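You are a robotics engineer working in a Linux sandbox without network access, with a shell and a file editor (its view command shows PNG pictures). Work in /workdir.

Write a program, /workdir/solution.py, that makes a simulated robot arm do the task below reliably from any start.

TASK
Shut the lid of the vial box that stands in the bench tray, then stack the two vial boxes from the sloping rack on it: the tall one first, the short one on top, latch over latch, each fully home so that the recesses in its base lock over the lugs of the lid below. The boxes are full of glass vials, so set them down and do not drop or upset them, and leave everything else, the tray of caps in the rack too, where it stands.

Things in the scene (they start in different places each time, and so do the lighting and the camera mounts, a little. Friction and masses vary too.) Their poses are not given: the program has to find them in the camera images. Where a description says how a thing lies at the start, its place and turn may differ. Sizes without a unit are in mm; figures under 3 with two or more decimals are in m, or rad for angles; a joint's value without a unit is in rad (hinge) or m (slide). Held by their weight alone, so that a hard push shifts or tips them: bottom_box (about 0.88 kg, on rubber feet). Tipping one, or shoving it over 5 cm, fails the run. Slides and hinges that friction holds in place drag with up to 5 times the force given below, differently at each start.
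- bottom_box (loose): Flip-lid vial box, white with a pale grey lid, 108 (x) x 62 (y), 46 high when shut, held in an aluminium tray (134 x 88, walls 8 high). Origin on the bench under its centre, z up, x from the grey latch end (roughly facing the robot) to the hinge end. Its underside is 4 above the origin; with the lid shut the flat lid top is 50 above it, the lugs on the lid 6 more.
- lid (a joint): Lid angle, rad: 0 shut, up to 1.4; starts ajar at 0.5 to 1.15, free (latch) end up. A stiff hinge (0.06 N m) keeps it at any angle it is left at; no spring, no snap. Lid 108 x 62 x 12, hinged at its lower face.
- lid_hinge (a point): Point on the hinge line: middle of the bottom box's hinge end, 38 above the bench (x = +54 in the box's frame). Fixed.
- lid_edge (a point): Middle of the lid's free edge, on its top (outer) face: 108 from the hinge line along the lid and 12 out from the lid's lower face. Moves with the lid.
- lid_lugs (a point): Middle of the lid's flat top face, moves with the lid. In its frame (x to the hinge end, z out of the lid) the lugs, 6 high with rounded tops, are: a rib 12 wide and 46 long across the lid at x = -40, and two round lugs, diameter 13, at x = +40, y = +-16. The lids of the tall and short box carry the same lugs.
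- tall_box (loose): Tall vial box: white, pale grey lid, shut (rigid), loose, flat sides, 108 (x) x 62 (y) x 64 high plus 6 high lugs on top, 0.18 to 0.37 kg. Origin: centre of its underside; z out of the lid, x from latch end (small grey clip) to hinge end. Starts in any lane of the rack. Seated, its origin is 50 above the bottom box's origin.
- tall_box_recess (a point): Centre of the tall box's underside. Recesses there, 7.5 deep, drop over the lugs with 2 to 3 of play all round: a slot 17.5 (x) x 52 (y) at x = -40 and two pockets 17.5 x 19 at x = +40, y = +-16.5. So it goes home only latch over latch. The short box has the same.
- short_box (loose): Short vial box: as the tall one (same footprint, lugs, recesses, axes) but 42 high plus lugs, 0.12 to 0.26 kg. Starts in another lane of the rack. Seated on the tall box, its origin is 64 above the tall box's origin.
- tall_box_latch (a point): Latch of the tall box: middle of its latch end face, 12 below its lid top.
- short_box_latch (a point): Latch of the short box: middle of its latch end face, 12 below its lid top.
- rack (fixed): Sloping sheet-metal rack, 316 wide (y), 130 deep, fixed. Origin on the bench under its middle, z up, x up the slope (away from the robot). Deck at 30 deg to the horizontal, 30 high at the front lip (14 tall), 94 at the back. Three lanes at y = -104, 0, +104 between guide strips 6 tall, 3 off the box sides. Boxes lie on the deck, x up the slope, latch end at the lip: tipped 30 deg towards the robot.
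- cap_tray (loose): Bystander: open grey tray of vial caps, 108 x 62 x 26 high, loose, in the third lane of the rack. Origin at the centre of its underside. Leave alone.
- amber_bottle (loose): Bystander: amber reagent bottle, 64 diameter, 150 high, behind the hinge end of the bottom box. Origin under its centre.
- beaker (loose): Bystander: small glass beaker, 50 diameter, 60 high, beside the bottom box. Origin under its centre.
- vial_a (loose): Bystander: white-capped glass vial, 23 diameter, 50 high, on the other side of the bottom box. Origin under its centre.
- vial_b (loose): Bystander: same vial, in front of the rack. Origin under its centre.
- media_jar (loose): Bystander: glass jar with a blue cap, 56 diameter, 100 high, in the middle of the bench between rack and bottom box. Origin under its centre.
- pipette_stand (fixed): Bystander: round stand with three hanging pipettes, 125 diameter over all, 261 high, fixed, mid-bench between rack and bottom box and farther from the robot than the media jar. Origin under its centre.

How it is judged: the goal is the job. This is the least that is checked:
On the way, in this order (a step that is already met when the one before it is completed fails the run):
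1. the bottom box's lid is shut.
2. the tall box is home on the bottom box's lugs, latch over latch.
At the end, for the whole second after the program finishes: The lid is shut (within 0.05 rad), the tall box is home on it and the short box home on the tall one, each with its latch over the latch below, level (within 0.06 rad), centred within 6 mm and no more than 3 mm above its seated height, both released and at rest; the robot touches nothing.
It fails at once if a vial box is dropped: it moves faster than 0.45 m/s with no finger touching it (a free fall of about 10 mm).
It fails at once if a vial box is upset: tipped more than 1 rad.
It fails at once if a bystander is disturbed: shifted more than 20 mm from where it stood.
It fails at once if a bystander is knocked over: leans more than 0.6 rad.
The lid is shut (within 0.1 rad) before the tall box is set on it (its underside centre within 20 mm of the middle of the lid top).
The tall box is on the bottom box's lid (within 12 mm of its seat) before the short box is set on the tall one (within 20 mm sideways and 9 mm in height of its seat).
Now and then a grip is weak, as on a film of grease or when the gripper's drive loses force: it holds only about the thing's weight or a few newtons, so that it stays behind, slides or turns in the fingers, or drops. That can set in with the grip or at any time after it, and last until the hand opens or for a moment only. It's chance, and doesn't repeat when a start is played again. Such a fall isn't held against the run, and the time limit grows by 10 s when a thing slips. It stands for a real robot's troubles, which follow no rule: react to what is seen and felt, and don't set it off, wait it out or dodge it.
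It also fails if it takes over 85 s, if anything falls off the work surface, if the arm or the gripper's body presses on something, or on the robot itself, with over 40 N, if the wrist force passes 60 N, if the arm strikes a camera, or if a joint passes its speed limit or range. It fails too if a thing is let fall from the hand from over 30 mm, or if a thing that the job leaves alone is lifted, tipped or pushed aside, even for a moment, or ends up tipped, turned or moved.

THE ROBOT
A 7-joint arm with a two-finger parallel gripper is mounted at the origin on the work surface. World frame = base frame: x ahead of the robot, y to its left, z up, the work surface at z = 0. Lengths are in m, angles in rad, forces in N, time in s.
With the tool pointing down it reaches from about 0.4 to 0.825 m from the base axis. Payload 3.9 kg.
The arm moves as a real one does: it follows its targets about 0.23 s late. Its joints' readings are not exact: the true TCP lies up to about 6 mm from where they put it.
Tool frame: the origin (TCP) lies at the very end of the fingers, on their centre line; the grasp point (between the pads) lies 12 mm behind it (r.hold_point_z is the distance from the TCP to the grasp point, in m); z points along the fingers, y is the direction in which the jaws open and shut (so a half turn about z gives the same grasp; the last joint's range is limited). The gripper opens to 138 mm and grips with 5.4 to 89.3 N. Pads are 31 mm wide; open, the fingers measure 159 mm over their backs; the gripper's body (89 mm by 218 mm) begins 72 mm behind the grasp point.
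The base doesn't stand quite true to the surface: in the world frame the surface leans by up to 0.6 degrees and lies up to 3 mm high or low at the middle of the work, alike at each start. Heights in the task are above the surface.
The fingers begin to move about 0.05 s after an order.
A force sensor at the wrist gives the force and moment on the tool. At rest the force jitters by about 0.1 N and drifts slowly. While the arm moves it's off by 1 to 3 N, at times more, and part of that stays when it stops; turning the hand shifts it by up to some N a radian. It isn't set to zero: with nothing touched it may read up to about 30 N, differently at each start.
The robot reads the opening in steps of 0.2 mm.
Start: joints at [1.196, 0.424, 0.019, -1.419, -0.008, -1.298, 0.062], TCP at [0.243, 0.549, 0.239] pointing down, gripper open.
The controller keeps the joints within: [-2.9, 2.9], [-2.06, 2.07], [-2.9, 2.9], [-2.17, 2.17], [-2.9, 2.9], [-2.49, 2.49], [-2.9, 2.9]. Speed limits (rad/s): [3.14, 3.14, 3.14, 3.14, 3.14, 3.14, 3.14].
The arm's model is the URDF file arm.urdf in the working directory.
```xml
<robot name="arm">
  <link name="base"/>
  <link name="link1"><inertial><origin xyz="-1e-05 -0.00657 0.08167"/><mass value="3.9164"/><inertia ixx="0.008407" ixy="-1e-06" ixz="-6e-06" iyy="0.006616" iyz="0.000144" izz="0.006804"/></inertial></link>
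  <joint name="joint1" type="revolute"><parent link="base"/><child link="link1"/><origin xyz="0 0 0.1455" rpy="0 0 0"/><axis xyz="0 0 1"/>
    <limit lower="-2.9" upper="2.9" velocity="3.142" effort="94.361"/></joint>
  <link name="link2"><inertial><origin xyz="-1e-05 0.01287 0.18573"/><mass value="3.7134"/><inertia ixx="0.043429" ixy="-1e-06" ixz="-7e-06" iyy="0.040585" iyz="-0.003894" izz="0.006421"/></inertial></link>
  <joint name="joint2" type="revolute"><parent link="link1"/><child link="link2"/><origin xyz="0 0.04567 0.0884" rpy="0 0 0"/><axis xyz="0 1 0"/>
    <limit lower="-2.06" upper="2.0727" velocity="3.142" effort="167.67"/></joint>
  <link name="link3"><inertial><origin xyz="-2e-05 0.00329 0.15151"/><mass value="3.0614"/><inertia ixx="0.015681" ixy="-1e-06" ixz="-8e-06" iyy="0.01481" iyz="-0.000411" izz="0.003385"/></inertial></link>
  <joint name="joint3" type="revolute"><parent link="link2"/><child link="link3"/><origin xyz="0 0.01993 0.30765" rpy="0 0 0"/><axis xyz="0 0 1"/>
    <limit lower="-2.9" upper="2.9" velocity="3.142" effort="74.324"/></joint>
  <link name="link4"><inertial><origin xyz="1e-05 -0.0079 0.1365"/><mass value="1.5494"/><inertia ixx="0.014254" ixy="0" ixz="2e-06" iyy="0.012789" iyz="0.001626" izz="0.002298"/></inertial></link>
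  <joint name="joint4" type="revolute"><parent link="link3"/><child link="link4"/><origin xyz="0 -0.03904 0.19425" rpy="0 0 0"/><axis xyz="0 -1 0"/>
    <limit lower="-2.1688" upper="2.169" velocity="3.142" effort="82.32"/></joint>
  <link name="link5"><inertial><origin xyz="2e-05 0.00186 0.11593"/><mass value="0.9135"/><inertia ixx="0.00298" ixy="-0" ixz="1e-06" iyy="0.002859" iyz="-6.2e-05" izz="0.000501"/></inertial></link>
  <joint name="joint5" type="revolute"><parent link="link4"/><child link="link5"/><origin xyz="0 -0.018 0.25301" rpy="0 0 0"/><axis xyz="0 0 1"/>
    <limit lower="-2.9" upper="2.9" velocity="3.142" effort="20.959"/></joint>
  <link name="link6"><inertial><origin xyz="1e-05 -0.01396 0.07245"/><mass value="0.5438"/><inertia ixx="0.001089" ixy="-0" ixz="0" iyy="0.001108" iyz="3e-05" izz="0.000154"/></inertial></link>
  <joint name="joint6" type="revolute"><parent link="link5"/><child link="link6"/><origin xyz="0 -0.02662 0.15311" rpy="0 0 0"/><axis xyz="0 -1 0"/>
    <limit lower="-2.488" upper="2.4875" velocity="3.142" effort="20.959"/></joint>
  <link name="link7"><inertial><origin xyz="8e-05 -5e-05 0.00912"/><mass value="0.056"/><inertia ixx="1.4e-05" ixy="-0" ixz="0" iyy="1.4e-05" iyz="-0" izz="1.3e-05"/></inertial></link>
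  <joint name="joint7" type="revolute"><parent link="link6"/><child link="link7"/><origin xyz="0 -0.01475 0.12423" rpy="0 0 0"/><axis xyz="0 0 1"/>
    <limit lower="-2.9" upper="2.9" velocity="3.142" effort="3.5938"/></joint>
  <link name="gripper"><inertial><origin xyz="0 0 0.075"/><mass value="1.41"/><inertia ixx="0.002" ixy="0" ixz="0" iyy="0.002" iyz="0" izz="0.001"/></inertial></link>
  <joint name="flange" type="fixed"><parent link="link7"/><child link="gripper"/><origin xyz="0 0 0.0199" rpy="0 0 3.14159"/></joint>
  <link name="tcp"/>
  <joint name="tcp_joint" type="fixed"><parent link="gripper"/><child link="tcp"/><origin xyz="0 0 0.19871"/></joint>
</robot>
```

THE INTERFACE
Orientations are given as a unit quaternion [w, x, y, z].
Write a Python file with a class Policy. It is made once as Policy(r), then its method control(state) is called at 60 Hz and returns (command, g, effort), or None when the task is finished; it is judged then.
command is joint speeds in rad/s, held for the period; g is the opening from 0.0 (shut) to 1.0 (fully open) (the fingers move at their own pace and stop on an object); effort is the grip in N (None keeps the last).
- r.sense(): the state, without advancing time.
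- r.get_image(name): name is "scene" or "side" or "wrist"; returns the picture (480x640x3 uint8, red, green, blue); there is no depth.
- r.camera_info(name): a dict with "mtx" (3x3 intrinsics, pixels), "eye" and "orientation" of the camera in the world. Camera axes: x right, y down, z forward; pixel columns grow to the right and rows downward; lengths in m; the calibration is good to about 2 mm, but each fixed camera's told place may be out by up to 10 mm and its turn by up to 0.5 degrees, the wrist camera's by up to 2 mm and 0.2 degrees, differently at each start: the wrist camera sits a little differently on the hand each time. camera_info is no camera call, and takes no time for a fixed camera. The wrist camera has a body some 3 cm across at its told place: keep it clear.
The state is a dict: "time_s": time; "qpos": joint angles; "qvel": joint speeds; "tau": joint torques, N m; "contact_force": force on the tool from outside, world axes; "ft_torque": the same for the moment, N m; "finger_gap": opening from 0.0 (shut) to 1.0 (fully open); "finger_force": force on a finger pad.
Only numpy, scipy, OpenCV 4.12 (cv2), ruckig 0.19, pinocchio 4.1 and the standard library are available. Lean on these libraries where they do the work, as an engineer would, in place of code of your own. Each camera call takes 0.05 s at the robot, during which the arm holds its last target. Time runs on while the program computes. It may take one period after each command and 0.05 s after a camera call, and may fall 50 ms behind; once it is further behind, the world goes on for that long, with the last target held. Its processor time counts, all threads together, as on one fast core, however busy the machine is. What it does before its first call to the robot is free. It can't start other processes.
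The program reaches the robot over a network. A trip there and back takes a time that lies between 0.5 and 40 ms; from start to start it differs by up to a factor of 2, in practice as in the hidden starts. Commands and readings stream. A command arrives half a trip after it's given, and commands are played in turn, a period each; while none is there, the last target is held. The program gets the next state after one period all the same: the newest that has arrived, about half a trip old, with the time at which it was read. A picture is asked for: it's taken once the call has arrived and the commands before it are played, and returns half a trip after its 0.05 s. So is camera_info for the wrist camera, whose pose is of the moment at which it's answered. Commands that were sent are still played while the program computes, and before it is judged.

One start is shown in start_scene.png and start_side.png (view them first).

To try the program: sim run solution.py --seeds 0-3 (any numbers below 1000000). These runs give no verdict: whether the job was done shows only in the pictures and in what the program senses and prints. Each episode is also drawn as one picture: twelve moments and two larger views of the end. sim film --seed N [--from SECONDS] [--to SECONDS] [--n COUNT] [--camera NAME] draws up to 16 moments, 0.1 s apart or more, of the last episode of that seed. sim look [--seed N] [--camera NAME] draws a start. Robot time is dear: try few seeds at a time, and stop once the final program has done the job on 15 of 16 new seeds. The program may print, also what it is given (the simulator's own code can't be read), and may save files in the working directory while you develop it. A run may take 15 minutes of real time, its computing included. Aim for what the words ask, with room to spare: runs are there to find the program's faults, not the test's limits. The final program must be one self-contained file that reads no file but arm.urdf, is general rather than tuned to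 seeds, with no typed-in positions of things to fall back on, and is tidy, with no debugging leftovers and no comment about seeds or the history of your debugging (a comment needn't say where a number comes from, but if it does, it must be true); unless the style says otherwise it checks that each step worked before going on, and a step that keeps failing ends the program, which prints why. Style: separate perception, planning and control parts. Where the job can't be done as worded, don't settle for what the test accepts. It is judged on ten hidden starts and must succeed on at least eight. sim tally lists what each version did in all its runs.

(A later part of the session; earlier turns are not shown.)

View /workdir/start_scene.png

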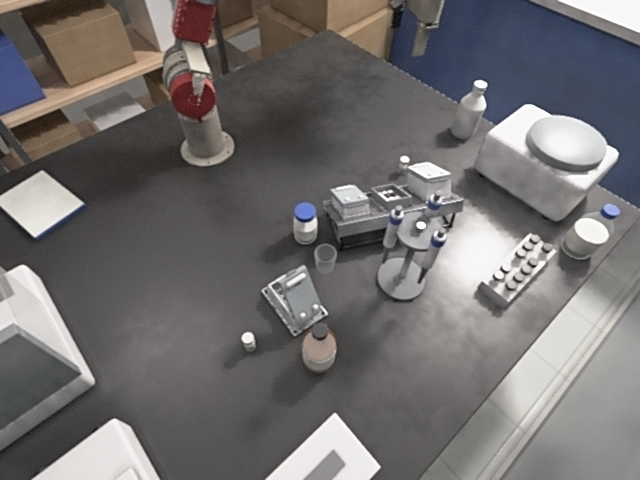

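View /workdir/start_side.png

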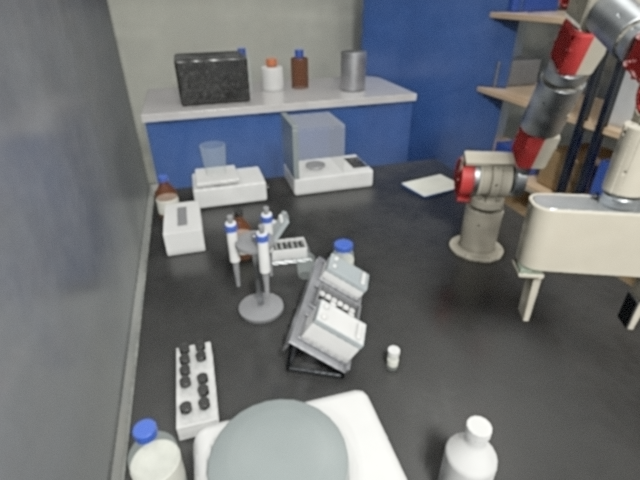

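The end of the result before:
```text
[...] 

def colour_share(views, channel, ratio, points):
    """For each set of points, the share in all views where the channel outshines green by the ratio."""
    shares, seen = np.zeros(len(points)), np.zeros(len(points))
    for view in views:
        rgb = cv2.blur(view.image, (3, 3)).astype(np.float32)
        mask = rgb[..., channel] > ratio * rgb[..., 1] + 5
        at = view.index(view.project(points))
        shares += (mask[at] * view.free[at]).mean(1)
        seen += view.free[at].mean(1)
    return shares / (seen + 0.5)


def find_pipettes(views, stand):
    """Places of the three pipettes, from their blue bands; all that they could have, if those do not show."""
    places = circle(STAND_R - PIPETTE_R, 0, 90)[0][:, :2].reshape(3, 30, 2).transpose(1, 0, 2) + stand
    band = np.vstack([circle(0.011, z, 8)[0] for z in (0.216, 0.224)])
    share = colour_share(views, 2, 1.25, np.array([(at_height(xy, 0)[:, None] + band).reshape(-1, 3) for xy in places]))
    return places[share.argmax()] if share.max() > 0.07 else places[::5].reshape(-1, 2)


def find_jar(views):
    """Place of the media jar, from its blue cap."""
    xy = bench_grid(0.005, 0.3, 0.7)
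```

```bash
cd /workdir && sed -n 520,940p solution.py
```

```bash
cd /workdir && sed -n 940,1322p solution.py
```

```text
    xy = bench_grid(0.005, 0.3, 0.7)
    xy = xy[np.abs(xy[:, 1]) < 0.25]
    cap = np.vstack([circle(0.02, 0.093, 12)[0], circle(0.01, 0.096, 6)[0]])
    return xy[colour_share(views, 2, 1.25, at_height(xy, 0)[:, None] + cap).argmax()]


def find_bottle(views, base):
    """Place of the amber bottle, which stands behind the bottom box."""
    xy = bench_grid(0.004, 0.4, 0.95)
    behind = apply(inverse(base), at_height(xy, 0))
    xy = xy[(behind[:, 0] > 0.1) & (behind[:, 0] < 0.22) & (np.abs(behind[:, 1]) < 0.1)]
    shoulder = np.vstack([circle(0.028, 0.082, 16)[0], circle(0.022, 0.1, 8)[0]])
    return xy[colour_share(views, 0, 1.1, at_height(xy, 0)[:, None] + shoulder).argmax()]


def fit_tray(view, base, others):
    """Pose of the bottom box from the rim of its tray, which shows even under a stack; None if it does not."""
    fit = fit_edges([view], lambda p: [(nudged(base, p), TRAY)], np.zeros(6),
                    (0.004, 0.004, 0.001, FIXED, FIXED, 0.02), (6, 4, 3, 2), others)
    return nudged(base, fit.params) if fit.support > 0.6 and fit.count > 15 else None


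def inspect_lid(view, guesses):
    """Pose of the bottom box and its lid angle, from a close picture of the nearly shut box."""
    fits = [(fit_edges([view], lambda p: bottom_parts(T @ upright(*p), 0)[:1], np.zeros(4), (0.005, 0.005, 0.05, z_sigma),
                       (12, 8, 5, 3, 2), bottom_parts(T, 0)[1:]), T) for T in guesses for z_sigma in (FIXED, 0.003)]
    fit, T = max(fits, key=lambda f: f[0].merit)
    base = T @ upright(*fit.params)
    base = fit_tray(view, base, bottom_parts(base, 0)[1:])
    if base is None:
        raise Failure("the bottom box is not where it was")
    lids = [fit_edges([view], lambda p: [(lid_pose(base, p[0]), LID)], [angle], [0.1], (4, 3, 2))
            for angle in (0, best_lid_angle([view], base))]
    return base, max(lids, key=lambda f: f.merit).params[0]


def displacement(name, A, B):
    """How far the corners of a box move between two poses."""
    return np.linalg.norm(apply(A, BOX[name].corners) - apply(B, BOX[name].corners), axis=1).max()


def refine(views, block, T, sigma, reaches):
    """Fit one block near pose T, as (pose, fit); sigma holds the six freedoms, FIXED for those that are known."""
    fit = fit_edges(views, lambda p: [(nudged(T, p), block)], np.zeros(6), sigma, reaches)
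    return nudged(T, fit.params), fit


def rod_support(views, name, box):
    return refine(views, ROD[name], box, [FIXED] * 6, (2,))[1].support


def fit_box(views, name, guesses, sigma, trusted=False):
    """The best fit of a loose box from a few guesses, as (pose, fit); a trusted first one may end the search."""
    best, best_merit = None, -1
    level = (*sigma[:2], FIXED, FIXED, FIXED, sigma[5])
    for index, guess in enumerate(guesses):
        for start in [guess] + [refine(views, CLOSE_BOX[name], guess, s, (9, 6, 4))[0] for s in (level, sigma)]:
            box, _ = refine(views, CLOSE_BOX[name], start, sigma, (3, 3))
            box, fit = refine(views, FINE_BOX[name], box, sigma, (2, 2))
            if fit.merit * fit.support > 1.05 * best_merit:
                best, best_merit = (box, fit), fit.merit * fit.support
        if index == 0 and trusted and best[1].support > SURE and displacement(name, guess, best[0]) < 0.005:
            break
    return best


def best_poses(views, block, poses, keep):
    """The best few of many poses, no two alike."""
    score, found = score_poses(views, block, poses, 5), []
    order = np.argsort(-score)[:500]
    for T in poses[order]:
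        if all(np.abs(apply(T, block.corners) - apply(other, block.corners)).max() > 0.008 for other in found):
            found.append(T)
            if len(found) == keep:
                break
    return found


def find_resting_box(view, name, guess):
    """Pose of a box that rests within a centimetre or two of the guess, or None."""
    def guesses():
        yield guess
        steps = np.arange(-0.018, 0.0181, 0.003)
        nearby = [pose((x, y, 0), (0, 0, a)) for x, y, a in itertools.product(steps, steps, np.arange(-0.15, 0.151, 0.05))]
        yield from best_poses([view], FINE_BOX[name].thinned(3), guess @ np.array(nearby), 3)
    box, fit = fit_box([view], name, guesses(), (0.005, 0.005, 0.003, 0.01, 0.01, 0.03), trusted=True)
    return box if fit.support > FAIR else None


def centre_held_box(view, name, box):
    """Pose of a box that rested at the given pose when the fingers, in closing, pulled it to their middle."""
    for reaches in ((12, 8, 5, 3), (3, 2)):
        box, _ = refine([view], CLOSE_BOX[name], box, (0.002, 0.003, FIXED, FIXED, FIXED, 0.01), reaches)
    return box


def find_held_box(view, name, grip):
    """Pose of a box between the fingers, where it may have slid and turned since it had the given grip; or None."""
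    expected = view.tool @ inverse(grip)
    stayed, fit = refine([view], CLOSE_BOX[name], expected, (0.002, FIXED, 0.002, FIXED, FIXED, FIXED), (4, 3, 2))
    if displacement(name, expected, stayed) < 0.0015 and min(fit.support, rod_support([view], name, stayed)) > 0.62:
        return stayed
    centre, home = view.tool @ shift(z=-HOLD_DEPTH), shift(z=HOLD_DEPTH) @ inverse(grip)
    slides = [shift(x, 0, z) for x in np.arange(-0.039, 0.04, 0.003) for z in np.arange(-0.012, 0.05, 0.003)]
    turns = [pitch(a) @ home for a in np.arange(-0.72, 0.73, 0.06)]
    poses = (centre @ np.array(slides)[:, None] @ np.array(turns)).reshape(-1, 4, 4)
    pads = np.einsum("nji,nj->ni", poses[:, :3, :3], centre[:3, 3] - poses[:, :3, 3])
    guesses = best_poses([view], FINE_BOX[name].thinned(4), poses[BOX[name].distance(pads) < HOLD_DEPTH], 5)
    box, fit = fit_box([view], name, [*guesses, expected], (0.005, FIXED, 0.005, FIXED, 0.06, FIXED))
    _, rival = refine([view], FINE_BOX[name], stayed, [FIXED] * 6, (2,))
    if fit.merit * fit.support < 1.2 * rival.merit * rival.support:
        box, fit = stayed, rival
    rod_shows = view.visible([(box, ROD[name])], 0)[0].any()
    return box if fit.support > 0.5 and (rod_support([view], name, box) > 0.5 or not rod_shows) else None


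def find_fallen_box(views, name, last, spots):
    """Pose of a box that left the hand at pose last: upright on the bench nearby, or at one of the spots; or None."""
    steps = np.arange(-0.12, 0.121, 0.005)
    xy = last[:2, 3] + np.array(list(itertools.product(steps, steps)))
    guesses = []
    for spot, places, turns in [(upright(0, 0, heading(last)), xy, np.arange(-0.9, 0.91, 0.075))] + [
            (T, xy[np.abs(xy - last[:2, 3]).max(1) < 0.03] - last[:2, 3], np.arange(-0.3, 0.31, 0.075)) for T in spots]:
        poses = np.vstack([placed(places, spot @ upright(0, 0, a)) for a in turns])
        guesses += best_poses(views, BOX_TOP[name], poses, 2)
    box, fit = fit_box(views, name, guesses, (0.01, 0.01, 0.01, 0.1, 0.1, 0.1))
    return box if fit.support > FAIR else None


# ------------------------------------------------------------------------------------------------
# Planning
# ------------------------------------------------------------------------------------------------
class Kinematics:
    ELBOW_BEND = 0.2                               # keeps the arm off full stretch
    WEIGHTS = np.array([1, 1, 0.02, 1, 1, 1, 1])   # the elbow is swung only a little

    def __init__(self):
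        self.model = pin.buildModelFromUrdf("arm.urdf")
        self.data = self.model.createData()
        self.tcp = self.model.getFrameId("tcp")

    def forward(self, q):
        pin.framesForwardKinematics(self.model, self.data, q)
        return self.data.oMf[self.tcp].homogeneous.copy()

    def solve(self, T, q, margin=0.03):
        """Joint angles near q, the margin inside their limits, that put the tool at T; or None."""
        for _ in range(40):
            now = self.forward(q)
            error = np.concatenate([T[:3, 3] - now[:3, 3], pin.log3(T[:3, :3] @ now[:3, :3].T)])
            if np.abs(error).max() < 1e-5:
                inside = np.minimum(q - self.model.lowerPositionLimit, self.model.upperPositionLimit - q)
                return q if inside.min() > margin and q[3] < -self.ELBOW_BEND - margin else None
            J = pin.computeFrameJacobian(self.model, self.data, q, self.tcp, pin.LOCAL_WORLD_ALIGNED)
            step = self.WEIGHTS * (J.T @ np.linalg.solve((J * self.WEIGHTS) @ J.T + 1e-6 * np.eye(6), error))
            q = q + step * min(1, 0.3 / np.abs(step).max())
        return None

    def follow(self, poses, q):
        """Joint angles along a path of poses that starts at q, or None."""
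        path = [q]
        for T in poses[1:]:
            path.append(self.solve(T, path[-1]))
            if path[-1] is None:
                return None
        return np.array(path)


def path_through(waypoints, rounding=0.0):
    """Evenly spaced poses through the waypoints, corners rounded over the given length; and the path's length."""
    waypoints = np.array(waypoints)
    turns = Rotation.from_matrix(waypoints[:, :3, :3])
    legs = np.hypot(np.linalg.norm(np.diff(waypoints[:, :3, 3], axis=0), axis=1),
                    0.15 * (turns[:-1].inv() * turns[1:]).magnitude())
    knots = np.concatenate([[0], np.cumsum(legs + 1e-6)])
    s = np.linspace(0, knots[-1], int(knots[-1] / 0.01) + 4)
    quats = Slerp(knots, turns)(s).as_quat()
    quats[1:] *= np.cumprod(np.sign((quats[1:] * quats[:-1]).sum(1)))[:, None]
    samples = np.column_stack([np.interp(s, knots, waypoints[:, i, 3]) for i in range(3)] + [quats])
    half = min(int(rounding / s[1] / 2), (len(s) - 1) // 2)
    if half:
        padded = np.pad(samples, ((2 * half, 2 * half), (0, 0)), "reflect", reflect_type="odd")
        for _ in range(2):
            padded = uniform_filter1d(padded, 2 * half + 1, axis=0)
        samples = padded[2 * half:-2 * half]
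    poses = np.tile(np.eye(4), (len(s), 1, 1))
    poses[:, :3, :3], poses[:, :3, 3] = Rotation.from_quat(samples[:, 3:]).as_matrix(), samples[:, :3]
    return poses, knots[-1]


def timed(joints, length, speed, accel):
    """Joint targets, one per period, along a joint path with limited speed, acceleration and jerk."""
    spline = CubicSpline(np.linspace(0, length, len(joints)), joints)
    steepest = np.abs(np.diff(joints, axis=0)).max() * (len(joints) - 1) / length + 1e-6
    request, profile = ruckig.InputParameter(1), ruckig.Trajectory(1)
    request.current_position, request.target_position = [0.0], [length]
    request.max_velocity, request.max_acceleration = [min(speed, 1.6 / steepest)], [min(accel, 4 / steepest)]
    request.max_jerk = [3.5 * request.max_acceleration[0]]
    ruckig.Ruckig(1).calculate(request, profile)
    times = np.minimum(np.arange(DT, profile.duration + DT, DT), profile.duration)
    return spline([profile.at_time(t)[0][0] for t in times])


def grid_points(xs, ys, zs):
    return np.array(list(itertools.product(xs, ys, zs)))


def hand_cloud(camera):
    """Points on the hand and on the wrist camera's body, in the tool frame.

    The body is a slab with round ends; what makes it 89 mm thick is a boss in the middle of its -x side."""
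    outline = [(0.03, y) for y in np.linspace(0, 0.084, 7)] + [(0.027, 0.095), (0.02, 0.105), (0.01, 0.109), (0, 0.109)]
    outline = np.unique(np.vstack([np.multiply(outline, s) for s in itertools.product((-1, 1), (-1, 1))]), axis=0)
    slab = np.vstack([at_height(outline, z) for z in np.linspace(-0.095, -0.197, 6)])
    rail = grid_points((-0.02, 0.02), np.linspace(-0.109, 0.109, 11), (-0.084,))
    boss = np.vstack([grid_points((x,), (-y, y), (-0.084, -0.125)) for x, y in ((-0.06, 0.01), (-0.06, 0.03), (-0.045, 0.06))])
    fingers = grid_points((-0.016, 0.016), (-0.057, 0, 0.057), (0, -0.04))
    wrist = np.vstack([circle(r, z, 10)[0] for r, z in ((0.035, -0.23), (0.035, -0.27), (0.06, -0.3))])
    return np.vstack([slab, rail, boss, fingers, wrist, camera[:3, 3] + grid_points(*[(-0.017, 0.017)] * 3)])


def box_cloud(name):
    return grid_points(np.linspace(-BOX_L / 2, BOX_L / 2, 5), (-BOX_W / 2, 0, BOX_W / 2), (0, HEIGHT[name]))


def grips(name, camera):
    """Tool poses in the frame of a box, best first, that keep it off the hand's body and its hinge end in view.

    In the near lanes the arm cannot tip the hand as far back as the rack slopes, so the hand leans towards the
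    hinge end. The best grip is across the middle; others are for where the hand's body needs room."""
    middle, top = {"tall": 0.036, "short": 0.028}[name], HEIGHT[name] - 0.008
    options = itertools.product((0, -0.015, 0.015, -0.03, 0.03), (middle, top), range(5, 51, 3))
    for x, z, lean in sorted(options, key=lambda o: abs(o[0]) / 0.012 + (o[1] - middle) / 0.012 + abs(o[2] - 20) / 10):
        grip = shift(x, 0, z) @ pitch(np.radians(lean)) @ FLIP @ shift(z=HOLD_DEPTH)
        depth = -apply(inverse(grip), np.array([BOX_L / 2, 0, HEIGHT[name] + LUG_H]))[2]
        if (grip @ camera)[0, 3] > BOX_L / 2 + 0.035 and depth < 0.078:
            yield grip


@dataclass
class World:
    """What is known of the scene."""
    base: np.ndarray
    lid_angle: float
    rack: np.ndarray
    boxes: dict       # name -> pose of the things that are not in the hand
    stand: np.ndarray
    pipettes: np.ndarray
    jar: np.ndarray
    bottle: np.ndarray
    stacked: tuple = ()

    def seat(self, name):
        """Where a box belongs: on the lid of the one below it."""
        return self.base @ shift(z=LID_TOP_Z) if name == "tall" else self.boxes["tall"] @ shift(z=HEIGHT["tall"])

    def move_stack(self, base):
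        """Take a new measurement of the bottom box, with the boxes that are home on it."""
        for name in self.stacked:
            self.boxes[name] = base @ inverse(self.base) @ self.boxes[name]
        self.base = base

    def stack_parts(self):
        return bottom_parts(self.base, self.lid_angle)[1:] + [(self.boxes[n], BOX[n]) for n in self.stacked]

    def posts(self):
        """Round things as (place, radius, height)."""
        return [(self.stand, DISC_R, DISC_Z), (self.stand, 0.01, 0.215), (self.jar, 0.028, 0.1),
                (self.bottle, 0.032, 0.115), (self.bottle, 0.018, 0.15),
                *((place, PIPETTE_R, STAND_H) for place in self.pipettes)]

    def blocks(self, without=None):
        things = [(T, BOX[name]) for name, T in self.boxes.items() if name != without]
        return things + bottom_parts(self.base, self.lid_angle)[1:] + [(self.rack @ DECK, DECK_SHEET)]

    def clearances(self, poses, cloud, blocks=()):
        """For each tool pose, how far the cloud stays from the round things and from the given blocks."""
        points = cloud @ poses[:, :3, :3].transpose(0, 2, 1) + poses[:, None, :3, 3]
        x, y, z = np.moveaxis(points, -1, 0).copy()
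        gaps = [np.maximum(np.sqrt((x - px) ** 2 + (y - py) ** 2) - radius, z - height).min(1)
                for (px, py), radius, height in self.posts()]
        for T, block in blocks:
            near = (z < apply(T, block.corners)[:, 2].max() + 0.06) & ((x - T[0, 3]) ** 2 + (y - T[1, 3]) ** 2 < 0.25 ** 2)
            gap = np.full(z.shape, 0.06)
            gap[near] = block.distance(apply(inverse(T), points[near]))
            gaps.append(gap.min(1))
        return np.min(gaps, axis=0)


class Planner:
    ROOM = 0.025       # wanted between the hand or its load and anything else
    GRIP_ROOM = 0.018  # the same at rest, where the arm is more exact
    LEAST_ROOM = 0.007
    LID_LEVER = 0.08   # from the hinge to where the lid is pushed, between the rib and the round lugs
    LOW_THINGS = 0.06  # the beaker and the vials are passed over, wherever they stand

    def __init__(self, kinematics, camera):
        self.kin, self.camera, self.hand = kinematics, camera, hand_cloud(camera)

    def reachable(self, T):
        return self.kin.solve(T, np.array([bearing(T), 0.4, 0, -1.6, 0, -1.2, 0]), 0.08) is not None

    def room_at(self, world, tool, without=None):
        """How far the hand stays from the round things at this pose; -inf if it cannot get there from above."""
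        room = world.clearances(tool[None], self.hand)[0]
        if (room < 0 or world.clearances(tool[None], self.hand, world.blocks(without))[0] < min(room, 0.004)
                or not self.reachable(tool) or not self.reachable(hover_over(tool))):
            return -np.inf
        return room

    def roomiest(self, options, room_of):
        """The first of the options with all the room that is wanted, or else the one with the most: (option, room)."""
        best, most = None, -np.inf
        for option in options:
            room = room_of(option)
            if room > most + 0.001:
                best, most = option, room
            if most >= self.GRIP_ROOM:
                break
        return best, most

    def choose_grip(self, world, name):
        """A grip with room both at the box and at its seat; failing that, one that serves to move the box."""
        def best_for(*places):
            grip, room = self.roomiest(grips(name, self.camera),
                                       lambda g: min(self.room_at(world, T @ g, name) for T in places))
            return grip if room >= self.LEAST_ROOM else None

        grip = best_for(world.boxes[name], world.seat(name))
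        if grip is None and best_for(world.seat(name)) is not None:
            grip = best_for(world.boxes[name])
        if grip is None:
            raise Failure(f"no grip on the {name} box is both within reach and clear of the things around")
        return grip

    def fits_seat(self, world, name, grip):
        return self.room_at(world, world.seat(name) @ grip) >= self.LEAST_ROOM / 2

    def lid_moves(self, world):
        """Tool poses that sweep the lid shut and one that looks at it, turned and shifted as room requires."""
        def moves(side, turn):
            reach = PAD_W / 2 * np.cos(turn) + 0.01 * abs(np.sin(turn))
            hand = upright(0, 0, turn) @ FLIP
            sweep = [upright(*touch[:2], heading(world.base), touch[2]) @ shift(reach) @ hand
                     for angle in np.linspace(min(world.lid_angle + 0.3, 1.35), 0.1, 12)
                     for touch in [apply(lid_pose(world.base, angle), np.array([-self.LID_LEVER, side, LID_T]))]]
            return np.array([*sweep, world.base @ shift(-0.015, side, 0.125) @ hand])
        options = itertools.product((0, 0.3, -0.3, 0.6, -0.6, 0.9, -0.9), (0, 0.015, -0.015))
        poses, room = self.roomiest((moves(side, turn) for turn, side in options),
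                                    lambda poses: world.clearances(poses, self.hand).min())
        if room < self.LEAST_ROOM:
            raise Failure("there is no room for the hand to shut the lid")
        return poses[:-1], poses[-1]

    def parking_place(self, world, name, grip):
        """A place on the bench in front of the bottom box where a box with this grip can be put down."""
        for x, y in itertools.product((-0.17, -0.21, -0.25), (0, 0.05, -0.05, 0.1, -0.1)):
            place = world.base @ shift(x, y)
            if (self.room_at(world, place @ grip) > self.GRIP_ROOM
                    and world.clearances(place[None], box_cloud(name), world.blocks())[0] > 2 * self.ROOM):
                return place
        raise Failure(f"the {name} box has turned in the fingers and there is no place to put it down")

    def best_route(self, world, routes, q, cloud):
        """The first route with room to spare, or else the roomiest; near its ends it may be as tight as they are."""
        tight = []
        for waypoints in routes:
            poses, length = path_through(waypoints, 0.05)
            gaps = world.clearances(poses, cloud, world.blocks())
            s = np.linspace(0, length, len(poses))
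            wanted = np.minimum(self.ROOM, np.minimum(gaps[0] - 0.004 + 0.05 * s, gaps[-1] - 0.004 + 0.05 * s[::-1]))
            shortfall = (wanted - gaps).max()
            if shortfall <= 0 and (joints := self.kin.follow(poses, q)) is not None:
                return joints, length
            if shortfall > 0 and gaps.min() > 0.003:
                tight.append((shortfall, poses, length))
        for _, poses, length in sorted(tight, key=lambda t: t[0]):
            if (joints := self.kin.follow(poses, q)) is not None:
                return joints, length
        raise Failure("no free path was found")

    def travel(self, world, q, goal):
        """A path for the empty hand: across at the least height that is free."""
        start = self.kin.forward(q)

        def routes():
            for z, inward, erect in itertools.product((0.12, 0.16, 0.2, 0.25, 0.3, 0.34), (0, 0.06, 0.12), (False, True)):
                ends = [shift(z=max(0, z - T[2, 3])) @ T for T in (start, goal)]
                if erect:
                    ends = [upright(*T[:2, 3], heading(T), T[2, 3]) @ FLIP for T in ends]
                middle = path_through(ends)[0]
                middle = middle[len(middle) // 2]
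                middle = shift(*-inward * middle[:2, 3] / np.linalg.norm(middle[:2, 3])) @ middle
                yield [start, ends[0], middle, ends[1], goal]
        return self.best_route(world, routes(), q, self.hand)

    def carry(self, world, q, name, grip, goal):
        """A path that lifts a held box clear, then keeps it level, low and if possible beside tall things."""
        start = self.kin.forward(q) @ inverse(grip)
        clear = shift(z=0.035) @ start
        cloud = np.vstack([self.hand, apply(inverse(grip), box_cloud(name))])

        def exit_from(end, z, dodge, back):
            """Waypoints from above an end of the path towards the robot, first aside if the stand is in the way."""
            level = upright(*end[:2, 3], heading(end), max(z, end[2, 3] - 0.005))
            x, y, _ = apply(inverse(level), np.append(world.stand, 0))
            if dodge and x < 0.15 and abs(y) < 0.22:
                aside, raised = shift(y=-np.sign(y) * (0.22 - abs(y))), shift(z=level[2, 3] - end[2, 3]) @ end
                return [raised, raised @ aside, level @ aside @ shift(-2 * back)]
            return [level @ shift(-back)]

        def route(z, radius, dodge):
            if radius is None:
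                return [start, clear, *exit_from(clear, z, dodge, 0), *exit_from(goal, z, dodge, 0)[::-1], goal]
            out, into = exit_from(clear, z, dodge, 0.07), exit_from(goal, z, dodge, 0.05)[::-1]
            bearings = np.linspace(bearing(out[-1]), bearing(into[0]), 7)[1:-1]
            return [start, clear, *out, *(upright(0, 0, a) @ shift(radius, 0, z) for a in bearings), *into, goal]

        def beside_posts(waypoints):
            return world.clearances(shift(z=-STAND_H) @ path_through(waypoints)[0], box_cloud(name)).min() > 0.01
```

```text

        def routes():
            heights = self.LOW_THINGS + np.array([0.025, 0.07, 0.12, 0.18, 0.24])
            radii = (None, 0.44, 0.4, 0.37, 0.34, 0.31, 0.28)
            low = filter(beside_posts, itertools.starmap(route, itertools.product(heights[:2], radii, (False, True))))
            for waypoints in itertools.chain(low, itertools.starmap(route, itertools.product(heights, radii, (False, True)))):
                yield [T @ grip for T in waypoints]
        return self.best_route(world, routes(), q, cloud)


def hover_over(tool):
    return shift(z=0.075) @ tool


def survey_pose(angle):
    """Above the tallest thing on the bench, the wrist camera looking down on the working ring."""
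    return upright(0, 0, angle) @ shift(0.53, 0, 0.39) @ pitch(-0.12) @ FLIP


# ------------------------------------------------------------------------------------------------
# Control
# ------------------------------------------------------------------------------------------------
class Arm:
    """Streams joint targets. Its moves are generators that yield once per control period."""

    START = np.array([1.196, 0.424, 0.019, -1.419, -0.008, -1.298, 0.062])

    def __init__(self, robot):
        self.robot, self.kin = robot, Kinematics()
        self.state = robot.sense()
        q = np.array(self.state["qpos"], float)
        # Speeds add up from the controller's start target, which the first reading misses by some mrad.
        self.target = self.START.copy() if np.abs(q - self.START).max() < 0.02 else q
        self.opening, self.effort = 1.0, 20.0
        self.forces = deque([np.array(self.state["contact_force"])], maxlen=12)
        self.mount = inverse(self.tool()) @ self.camera_pose(robot.camera_info("wrist"))

    @staticmethod
    def camera_pose(info):
        return pose(info["eye"], Rotation.from_quat(np.roll(info["orientation"], -1)).as_rotvec())

    def update(self, state):
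        self.state = state
        self.forces.append(np.array(state["contact_force"]))

    def tool(self):
        return self.kin.forward(np.array(self.state["qpos"], float))

    def aim(self):
        return self.kin.forward(self.target)

    def gap(self):
        return self.state["finger_gap"] * OPENING

    def force(self, periods):
        return np.mean(list(self.forces)[-periods:], axis=0)

    def look(self, name="wrist"):
        info, image = self.robot.camera_info(name), self.robot.get_image(name)
        camera = self.camera_pose(info)
        if name != "wrist":
            return View(image, np.array(info["mtx"]), camera)
        return View(image, np.array(info["mtx"]), camera, camera @ inverse(self.mount), self.state["finger_gap"])

    def wait(self, seconds):
        for _ in range(round(seconds / DT)):
            yield

    def settle(self, within=0.001, patience=1.5):
        """Wait for the arm, which lags and may swing through the play of its gears, to rest near its target."""
        yield from self.wait(0.2)
        trail, goal = deque(maxlen=9), self.aim()[:3, 3]
        for _ in range(round(patience / DT)):
            trail.append(self.tool()[:3, 3])
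            if (len(trail) == trail.maxlen and np.ptp(trail, axis=0).max() < within / 2
                    and np.linalg.norm(trail[-1] - goal) < within):
                return
            yield

    def play(self, joints, length, speed, accel, stop=None):
        """Follow a joint path; returns whether stop() cut it short."""
        for self.target in timed(joints, length, speed, accel):
            yield
            if stop and stop():
                return True
        return False

    def move(self, waypoints, speed=0.25, accel=0.8, rounding=0.0, stop=None):
        poses, length = path_through([self.aim(), *waypoints], rounding)
        joints = self.kin.follow(poses, self.target)
        if joints is None:
            raise Failure("a pose is out of the arm's reach")
        return (yield from self.play(joints, length, speed, accel, stop))

    def move_until_touch(self, goal, speed, limit, accel=0.3):
        """From rest, go down to the goal until the upward force rises by limit; returns whether it did."""
        zero = self.force(10)

        def touch():
            return self.force(3)[2] - zero[2] > limit
        touched = yield from self.move([goal], speed, accel, stop=touch)
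        for _ in range(20):
            if touched := touched or touch():
                yield from self.move([shift(z=self.tool()[2, 3] - self.aim()[2, 3]) @ self.aim()], 0.2, 3.0)
                break
            yield
        return touched

    def set_fingers(self, gap, effort=None):
        """Move the fingers and wait until they stand still."""
        self.opening, self.effort = gap / OPENING, effort or self.effort
        yield from self.wait(0.15)
        trail = deque(maxlen=8)
        for _ in range(90):
            trail.append(self.gap())
            if len(trail) == trail.maxlen and np.ptp(trail) < 0.0003:
                return
            yield


# ------------------------------------------------------------------------------------------------
# Task
# ------------------------------------------------------------------------------------------------
class Setback(Exception):
    """An attempt at a box went wrong in a way that another attempt may mend."""


class Dropped(Setback):
    """The box has left the fingers."""


def is_home(seat, box):
    offset, turn = difference(seat, box)
    return np.hypot(*offset[:2]) < 0.005 and offset[2] < 0.002 and np.hypot(*turn[:2]) < 0.04 and abs(turn[2]) < 0.08


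class Policy:
    ATTEMPTS = 5
    OPEN_GAP = 0.094     # leaves the fingers midway between a box and its neighbours in the rack
    GRIP_FORCE = 45.0
    FULL_FORCE = 89.0    # used once a grip is felt or seen to be weak
    TEST_LIFT = 0.014    # a box that slips out now drops back behind the lip of its lane
    OVER_SEAT = 0.035    # where a carry ends
    OVER_LUGS = 0.011    # where a box is lined up before it goes down

    def __init__(self, r):
        self.arm = Arm(r)
        self.planner = Planner(self.arm.kin, self.arm.mount)
        self.world = None
        self.grip = None   # tool pose in the frame of the box that is held
        self.holding = False
        self.steps = self.run()

    def control(self, state):
        arm = self.arm
        arm.update(state)
        before = arm.target
        try:
            next(self.steps)
        except StopIteration:
            return None
        except Failure as reason:
            self.say(f"giving up: {reason}")
            return None
        if self.holding and self.weak():
            arm.effort = self.FULL_FORCE
        return (arm.target - before) / DT, arm.opening, arm.effort

    def say(self, text):
        print(f"{self.arm.state['time_s']:5.1f} s  {text}")

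    def run(self):
        yield from self.survey()
        yield from self.shut_lid()
        for name in ("tall", "short"):
            yield from self.stack(name)

    def travel(self, goal, within=0.003):
        yield from self.arm.play(*self.planner.travel(self.world, self.arm.target, goal), 0.45, 1.0)
        yield from self.arm.settle(within)

    def survey(self):
        arm, views = self.arm, []
        scene = arm.look("scene")
        arm.opening = 0.0
        for angle in (0.5, 0.0, -0.5):
            yield from arm.move([survey_pose(angle)], 0.6, 1.5)
            yield from arm.settle(0.006)
            views.append(arm.look())
        (rack, lanes), stand = find_rack(views), find_stand(views)
        base, angle = find_bottom_box(views, rack, stand)
        views.append(scene)
        self.world = World(base, angle, rack, {name: lane_pose(rack, y) for name, y in lanes.items()},
                           stand, find_pipettes(views, stand), find_jar(views), find_bottle(views, base))
        yield
        self.say(f"surveyed; the lid is open by {angle:.2f} rad")

    def shut_lid(self):
        """Sweep the lid down with the shut fingers, press it home and look that it is shut."""
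        arm, world = self.arm, self.world
        for _ in range(3):
            arm.opening = 0.0
            sweep, lookout = self.planner.lid_moves(world)
            yield from self.travel(shift(z=0.03) @ sweep[0], 0.006)
            yield from arm.move(sweep, 0.08, 0.3, 0.02)
            yield from arm.settle(0.003)
            touched = yield from arm.move_until_touch(shift(z=-0.023) @ sweep[-1], 0.012, 9)
            felt = shift(z=np.clip(arm.tool()[2, 3] - LID_TOP_Z - world.base[2, 3], -0.008, 0.008)) @ world.base
            yield from arm.move([shift(z=0.02) @ arm.aim()], 0.1)
            arm.opening = self.OPEN_GAP / OPENING
            yield from arm.move([lookout])
            yield from arm.settle(0.002)
            world.base, world.lid_angle = inspect_lid(arm.look(), (felt, world.base))
            if touched and world.lid_angle < 0.02:
                world.lid_angle = 0.0
                self.say("the lid is shut")
                return
            self.say(f"the lid is not shut yet ({world.lid_angle:.2f} rad)")
        raise Failure("the lid does not shut")

    def stack(self, name):
        for _ in range(self.ATTEMPTS):
            try:
                yield from self.pick(name)
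                yield from self.check_grip(name)
                yield from self.carry(name, self.world.seat(name))
                yield from self.set_down(name)
                yield from self.release(name)
            except Dropped as reason:
                self.say(f"{name} box: {reason}")
                yield from self.look_for(name)
            except Setback as reason:
                self.say(f"{name} box: {reason}")
            else:
                self.world.stacked += (name,)
                self.say(f"the {name} box is home")
                return
        raise Failure(f"the {name} box is not home after {self.ATTEMPTS} attempts")

    def lost(self):
        return self.arm.gap() < BOX_W - 0.006

    def weak(self):
        return self.arm.state["finger_force"] < 0.6 * self.GRIP_FORCE

    def look_at_load(self, name):
        """Measure the box in the fingers anew; returns the view and how far the box has slipped."""
        if self.lost():
            raise Dropped("it has left the fingers")
        view = self.arm.look()
        box = find_held_box(view, name, self.grip)
        if box is None:
            return view, np.inf
        slip = displacement(name, view.tool @ inverse(self.grip), box)
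        self.grip = inverse(box) @ view.tool
        return view, slip

    def let_go(self):
        """Open the fingers and rise above the box."""
        self.holding = False
        yield from self.arm.set_fingers(self.OPEN_GAP)
        yield from self.arm.move([hover_over(self.arm.aim())])
        yield from self.arm.settle(0.002)

    def pick(self, name):
        """Grip the box where it rests, lift it a little and see that it stays put in the fingers."""
        arm, world = self.arm, self.world
        self.grip = self.planner.choose_grip(world, name)
        arm.opening = self.OPEN_GAP / OPENING
        hover = hover_over(world.boxes[name] @ self.grip)
        if displacement(name, hover, arm.aim()) > 0.015:
            yield from self.travel(hover)
        box = find_resting_box(arm.look(), name, world.boxes[name])
        if box is None:
            raise Dropped("it is not where it was expected")
        world.boxes[name] = box
        yield from arm.move([shift(z=0.055) @ box @ self.grip], 0.1, 0.5)
        if (yield from arm.move_until_touch(box @ self.grip, 0.08, 15)):
            yield from self.let_go()
            raise Setback("the fingers met something on the way down")
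        yield from arm.settle(0.002)
        yield from arm.set_fingers(0.0, self.GRIP_FORCE)
        if abs(arm.gap() - BOX_W) > 0.004:
            yield from self.let_go()
            raise Setback("the fingers did not close on its sides")
        self.holding = True
        view = arm.look()
        self.grip = inverse(centre_held_box(view, name, box)) @ view.tool
        down = arm.aim()
        yield from arm.move([shift(z=self.TEST_LIFT) @ down], 0.05, 0.3)
        yield from arm.wait(0.35)
        if self.look_at_load(name)[1] > 0.003 or self.weak():
            yield from arm.move_until_touch(down, 0.03, 6)
            yield from self.let_go()
            raise Setback("the grip is too weak to carry it")
        del world.boxes[name]
        self.say(f"holding the {name} box")

    def carry(self, name, place):
        arm, world = self.arm, self.world
        goal = place @ shift(z=self.OVER_SEAT)
        if displacement(name, arm.aim() @ inverse(self.grip), goal) < self.OVER_SEAT:
            return
        path = self.planner.carry(world, arm.target, name, self.grip, goal)
        if (yield from arm.play(*path, 0.3, 0.5, stop=self.lost)):
            raise Dropped("it left the fingers on the way")
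        yield from arm.settle(0.004)

    def sight_seat(self, name):
        """From one picture, the poses of the held box and of its seat."""
        world = self.world
        view, _ = self.look_at_load(name)
        box = view.tool @ inverse(self.grip)
        base = fit_tray(view, world.base, [*world.stack_parts(), (box, BOX[name])])
        if base is not None:
            world.move_stack(base)
        return box, world.seat(name)

    def set_down(self, name):
        """Line the box up over the lugs and lower it until it bears, as often as it takes to get it home."""
        arm = self.arm
        for _ in range(3):
            for _ in range(4):
                box, seat = self.sight_seat(name)
                ready = seat @ shift(z=self.OVER_LUGS)
                if displacement(name, box, ready) < 0.002:
                    break
                yield from self.check_grip(name)
                yield from arm.move([ready @ self.grip], 0.06, 0.25)
                yield from arm.settle()
            yield from arm.move_until_touch(seat @ shift(z=-0.005) @ self.grip, 0.012, 6)
            yield from arm.wait(0.2)
            box, seat = self.sight_seat(name)
            if is_home(seat, box):
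                return
            self.say(f"the {name} box did not go home; lifting it again")
            yield from arm.move([shift(z=self.OVER_LUGS) @ arm.aim()], 0.05, 0.25)
            yield from arm.settle()
        raise Failure(f"the {name} box does not go down over the lugs")

    def check_grip(self, name):
        """If the box cannot be seated as it is held, put it down on the bench to be gripped anew."""
        arm, world = self.arm, self.world
        if self.planner.fits_seat(world, name, self.grip):
            return
        place = self.planner.parking_place(world, name, self.grip)
        yield from self.carry(name, place @ shift(z=0.03))
        self.look_at_load(name)
        yield from arm.move([place @ shift(z=0.015) @ self.grip], 0.1, 0.3)
        yield from arm.settle(0.003)
        yield from arm.move_until_touch(place @ shift(z=-0.008) @ self.grip, 0.015, 6)
        world.boxes[name] = arm.tool() @ inverse(self.grip)
        yield from self.let_go()
        raise Setback("put down for a new grip, as this one leaves the hand no room at the stack")

    def release(self, name):
        """Let go and look that the box is home."""
        arm, world = self.arm, self.world
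        world.boxes[name] = arm.tool() @ inverse(self.grip)
        yield from self.let_go()
        view = arm.look()
        box = find_resting_box(view, name, world.boxes[name])
        if box is None:
            raise Dropped("it is not to be seen on the stack")
        world.boxes[name] = box
        base = fit_tray(view, world.base, [*world.stack_parts(), (box, BOX[name])])
        if base is not None:
            world.move_stack(base)
        if not is_home(world.seat(name), box):
            raise Setback("it is not home after letting go")

    def look_for(self, name):
        """Rise and find a box that is not where it should be."""
        arm, world = self.arm, self.world
        last = world.boxes.pop(name) if name in world.boxes else arm.tool() @ inverse(self.grip)
        self.holding, arm.opening = False, self.OPEN_GAP / OPENING
        yield from arm.move([hover_over(arm.aim())])
        yield from self.travel(upright(*last[:2, 3], heading(last), 0.28) @ pitch(0.1) @ FLIP)
        spots = [lane_pose(world.rack, y) for y in LANES] + [world.seat(name)]
        box = find_fallen_box([arm.look()], name, last, [T for T in spots if np.linalg.norm((T - last)[:2, 3]) < 0.1])
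        if box is None:
            raise Failure(f"the {name} box is not to be seen standing upright")
        world.boxes[name] = box
```

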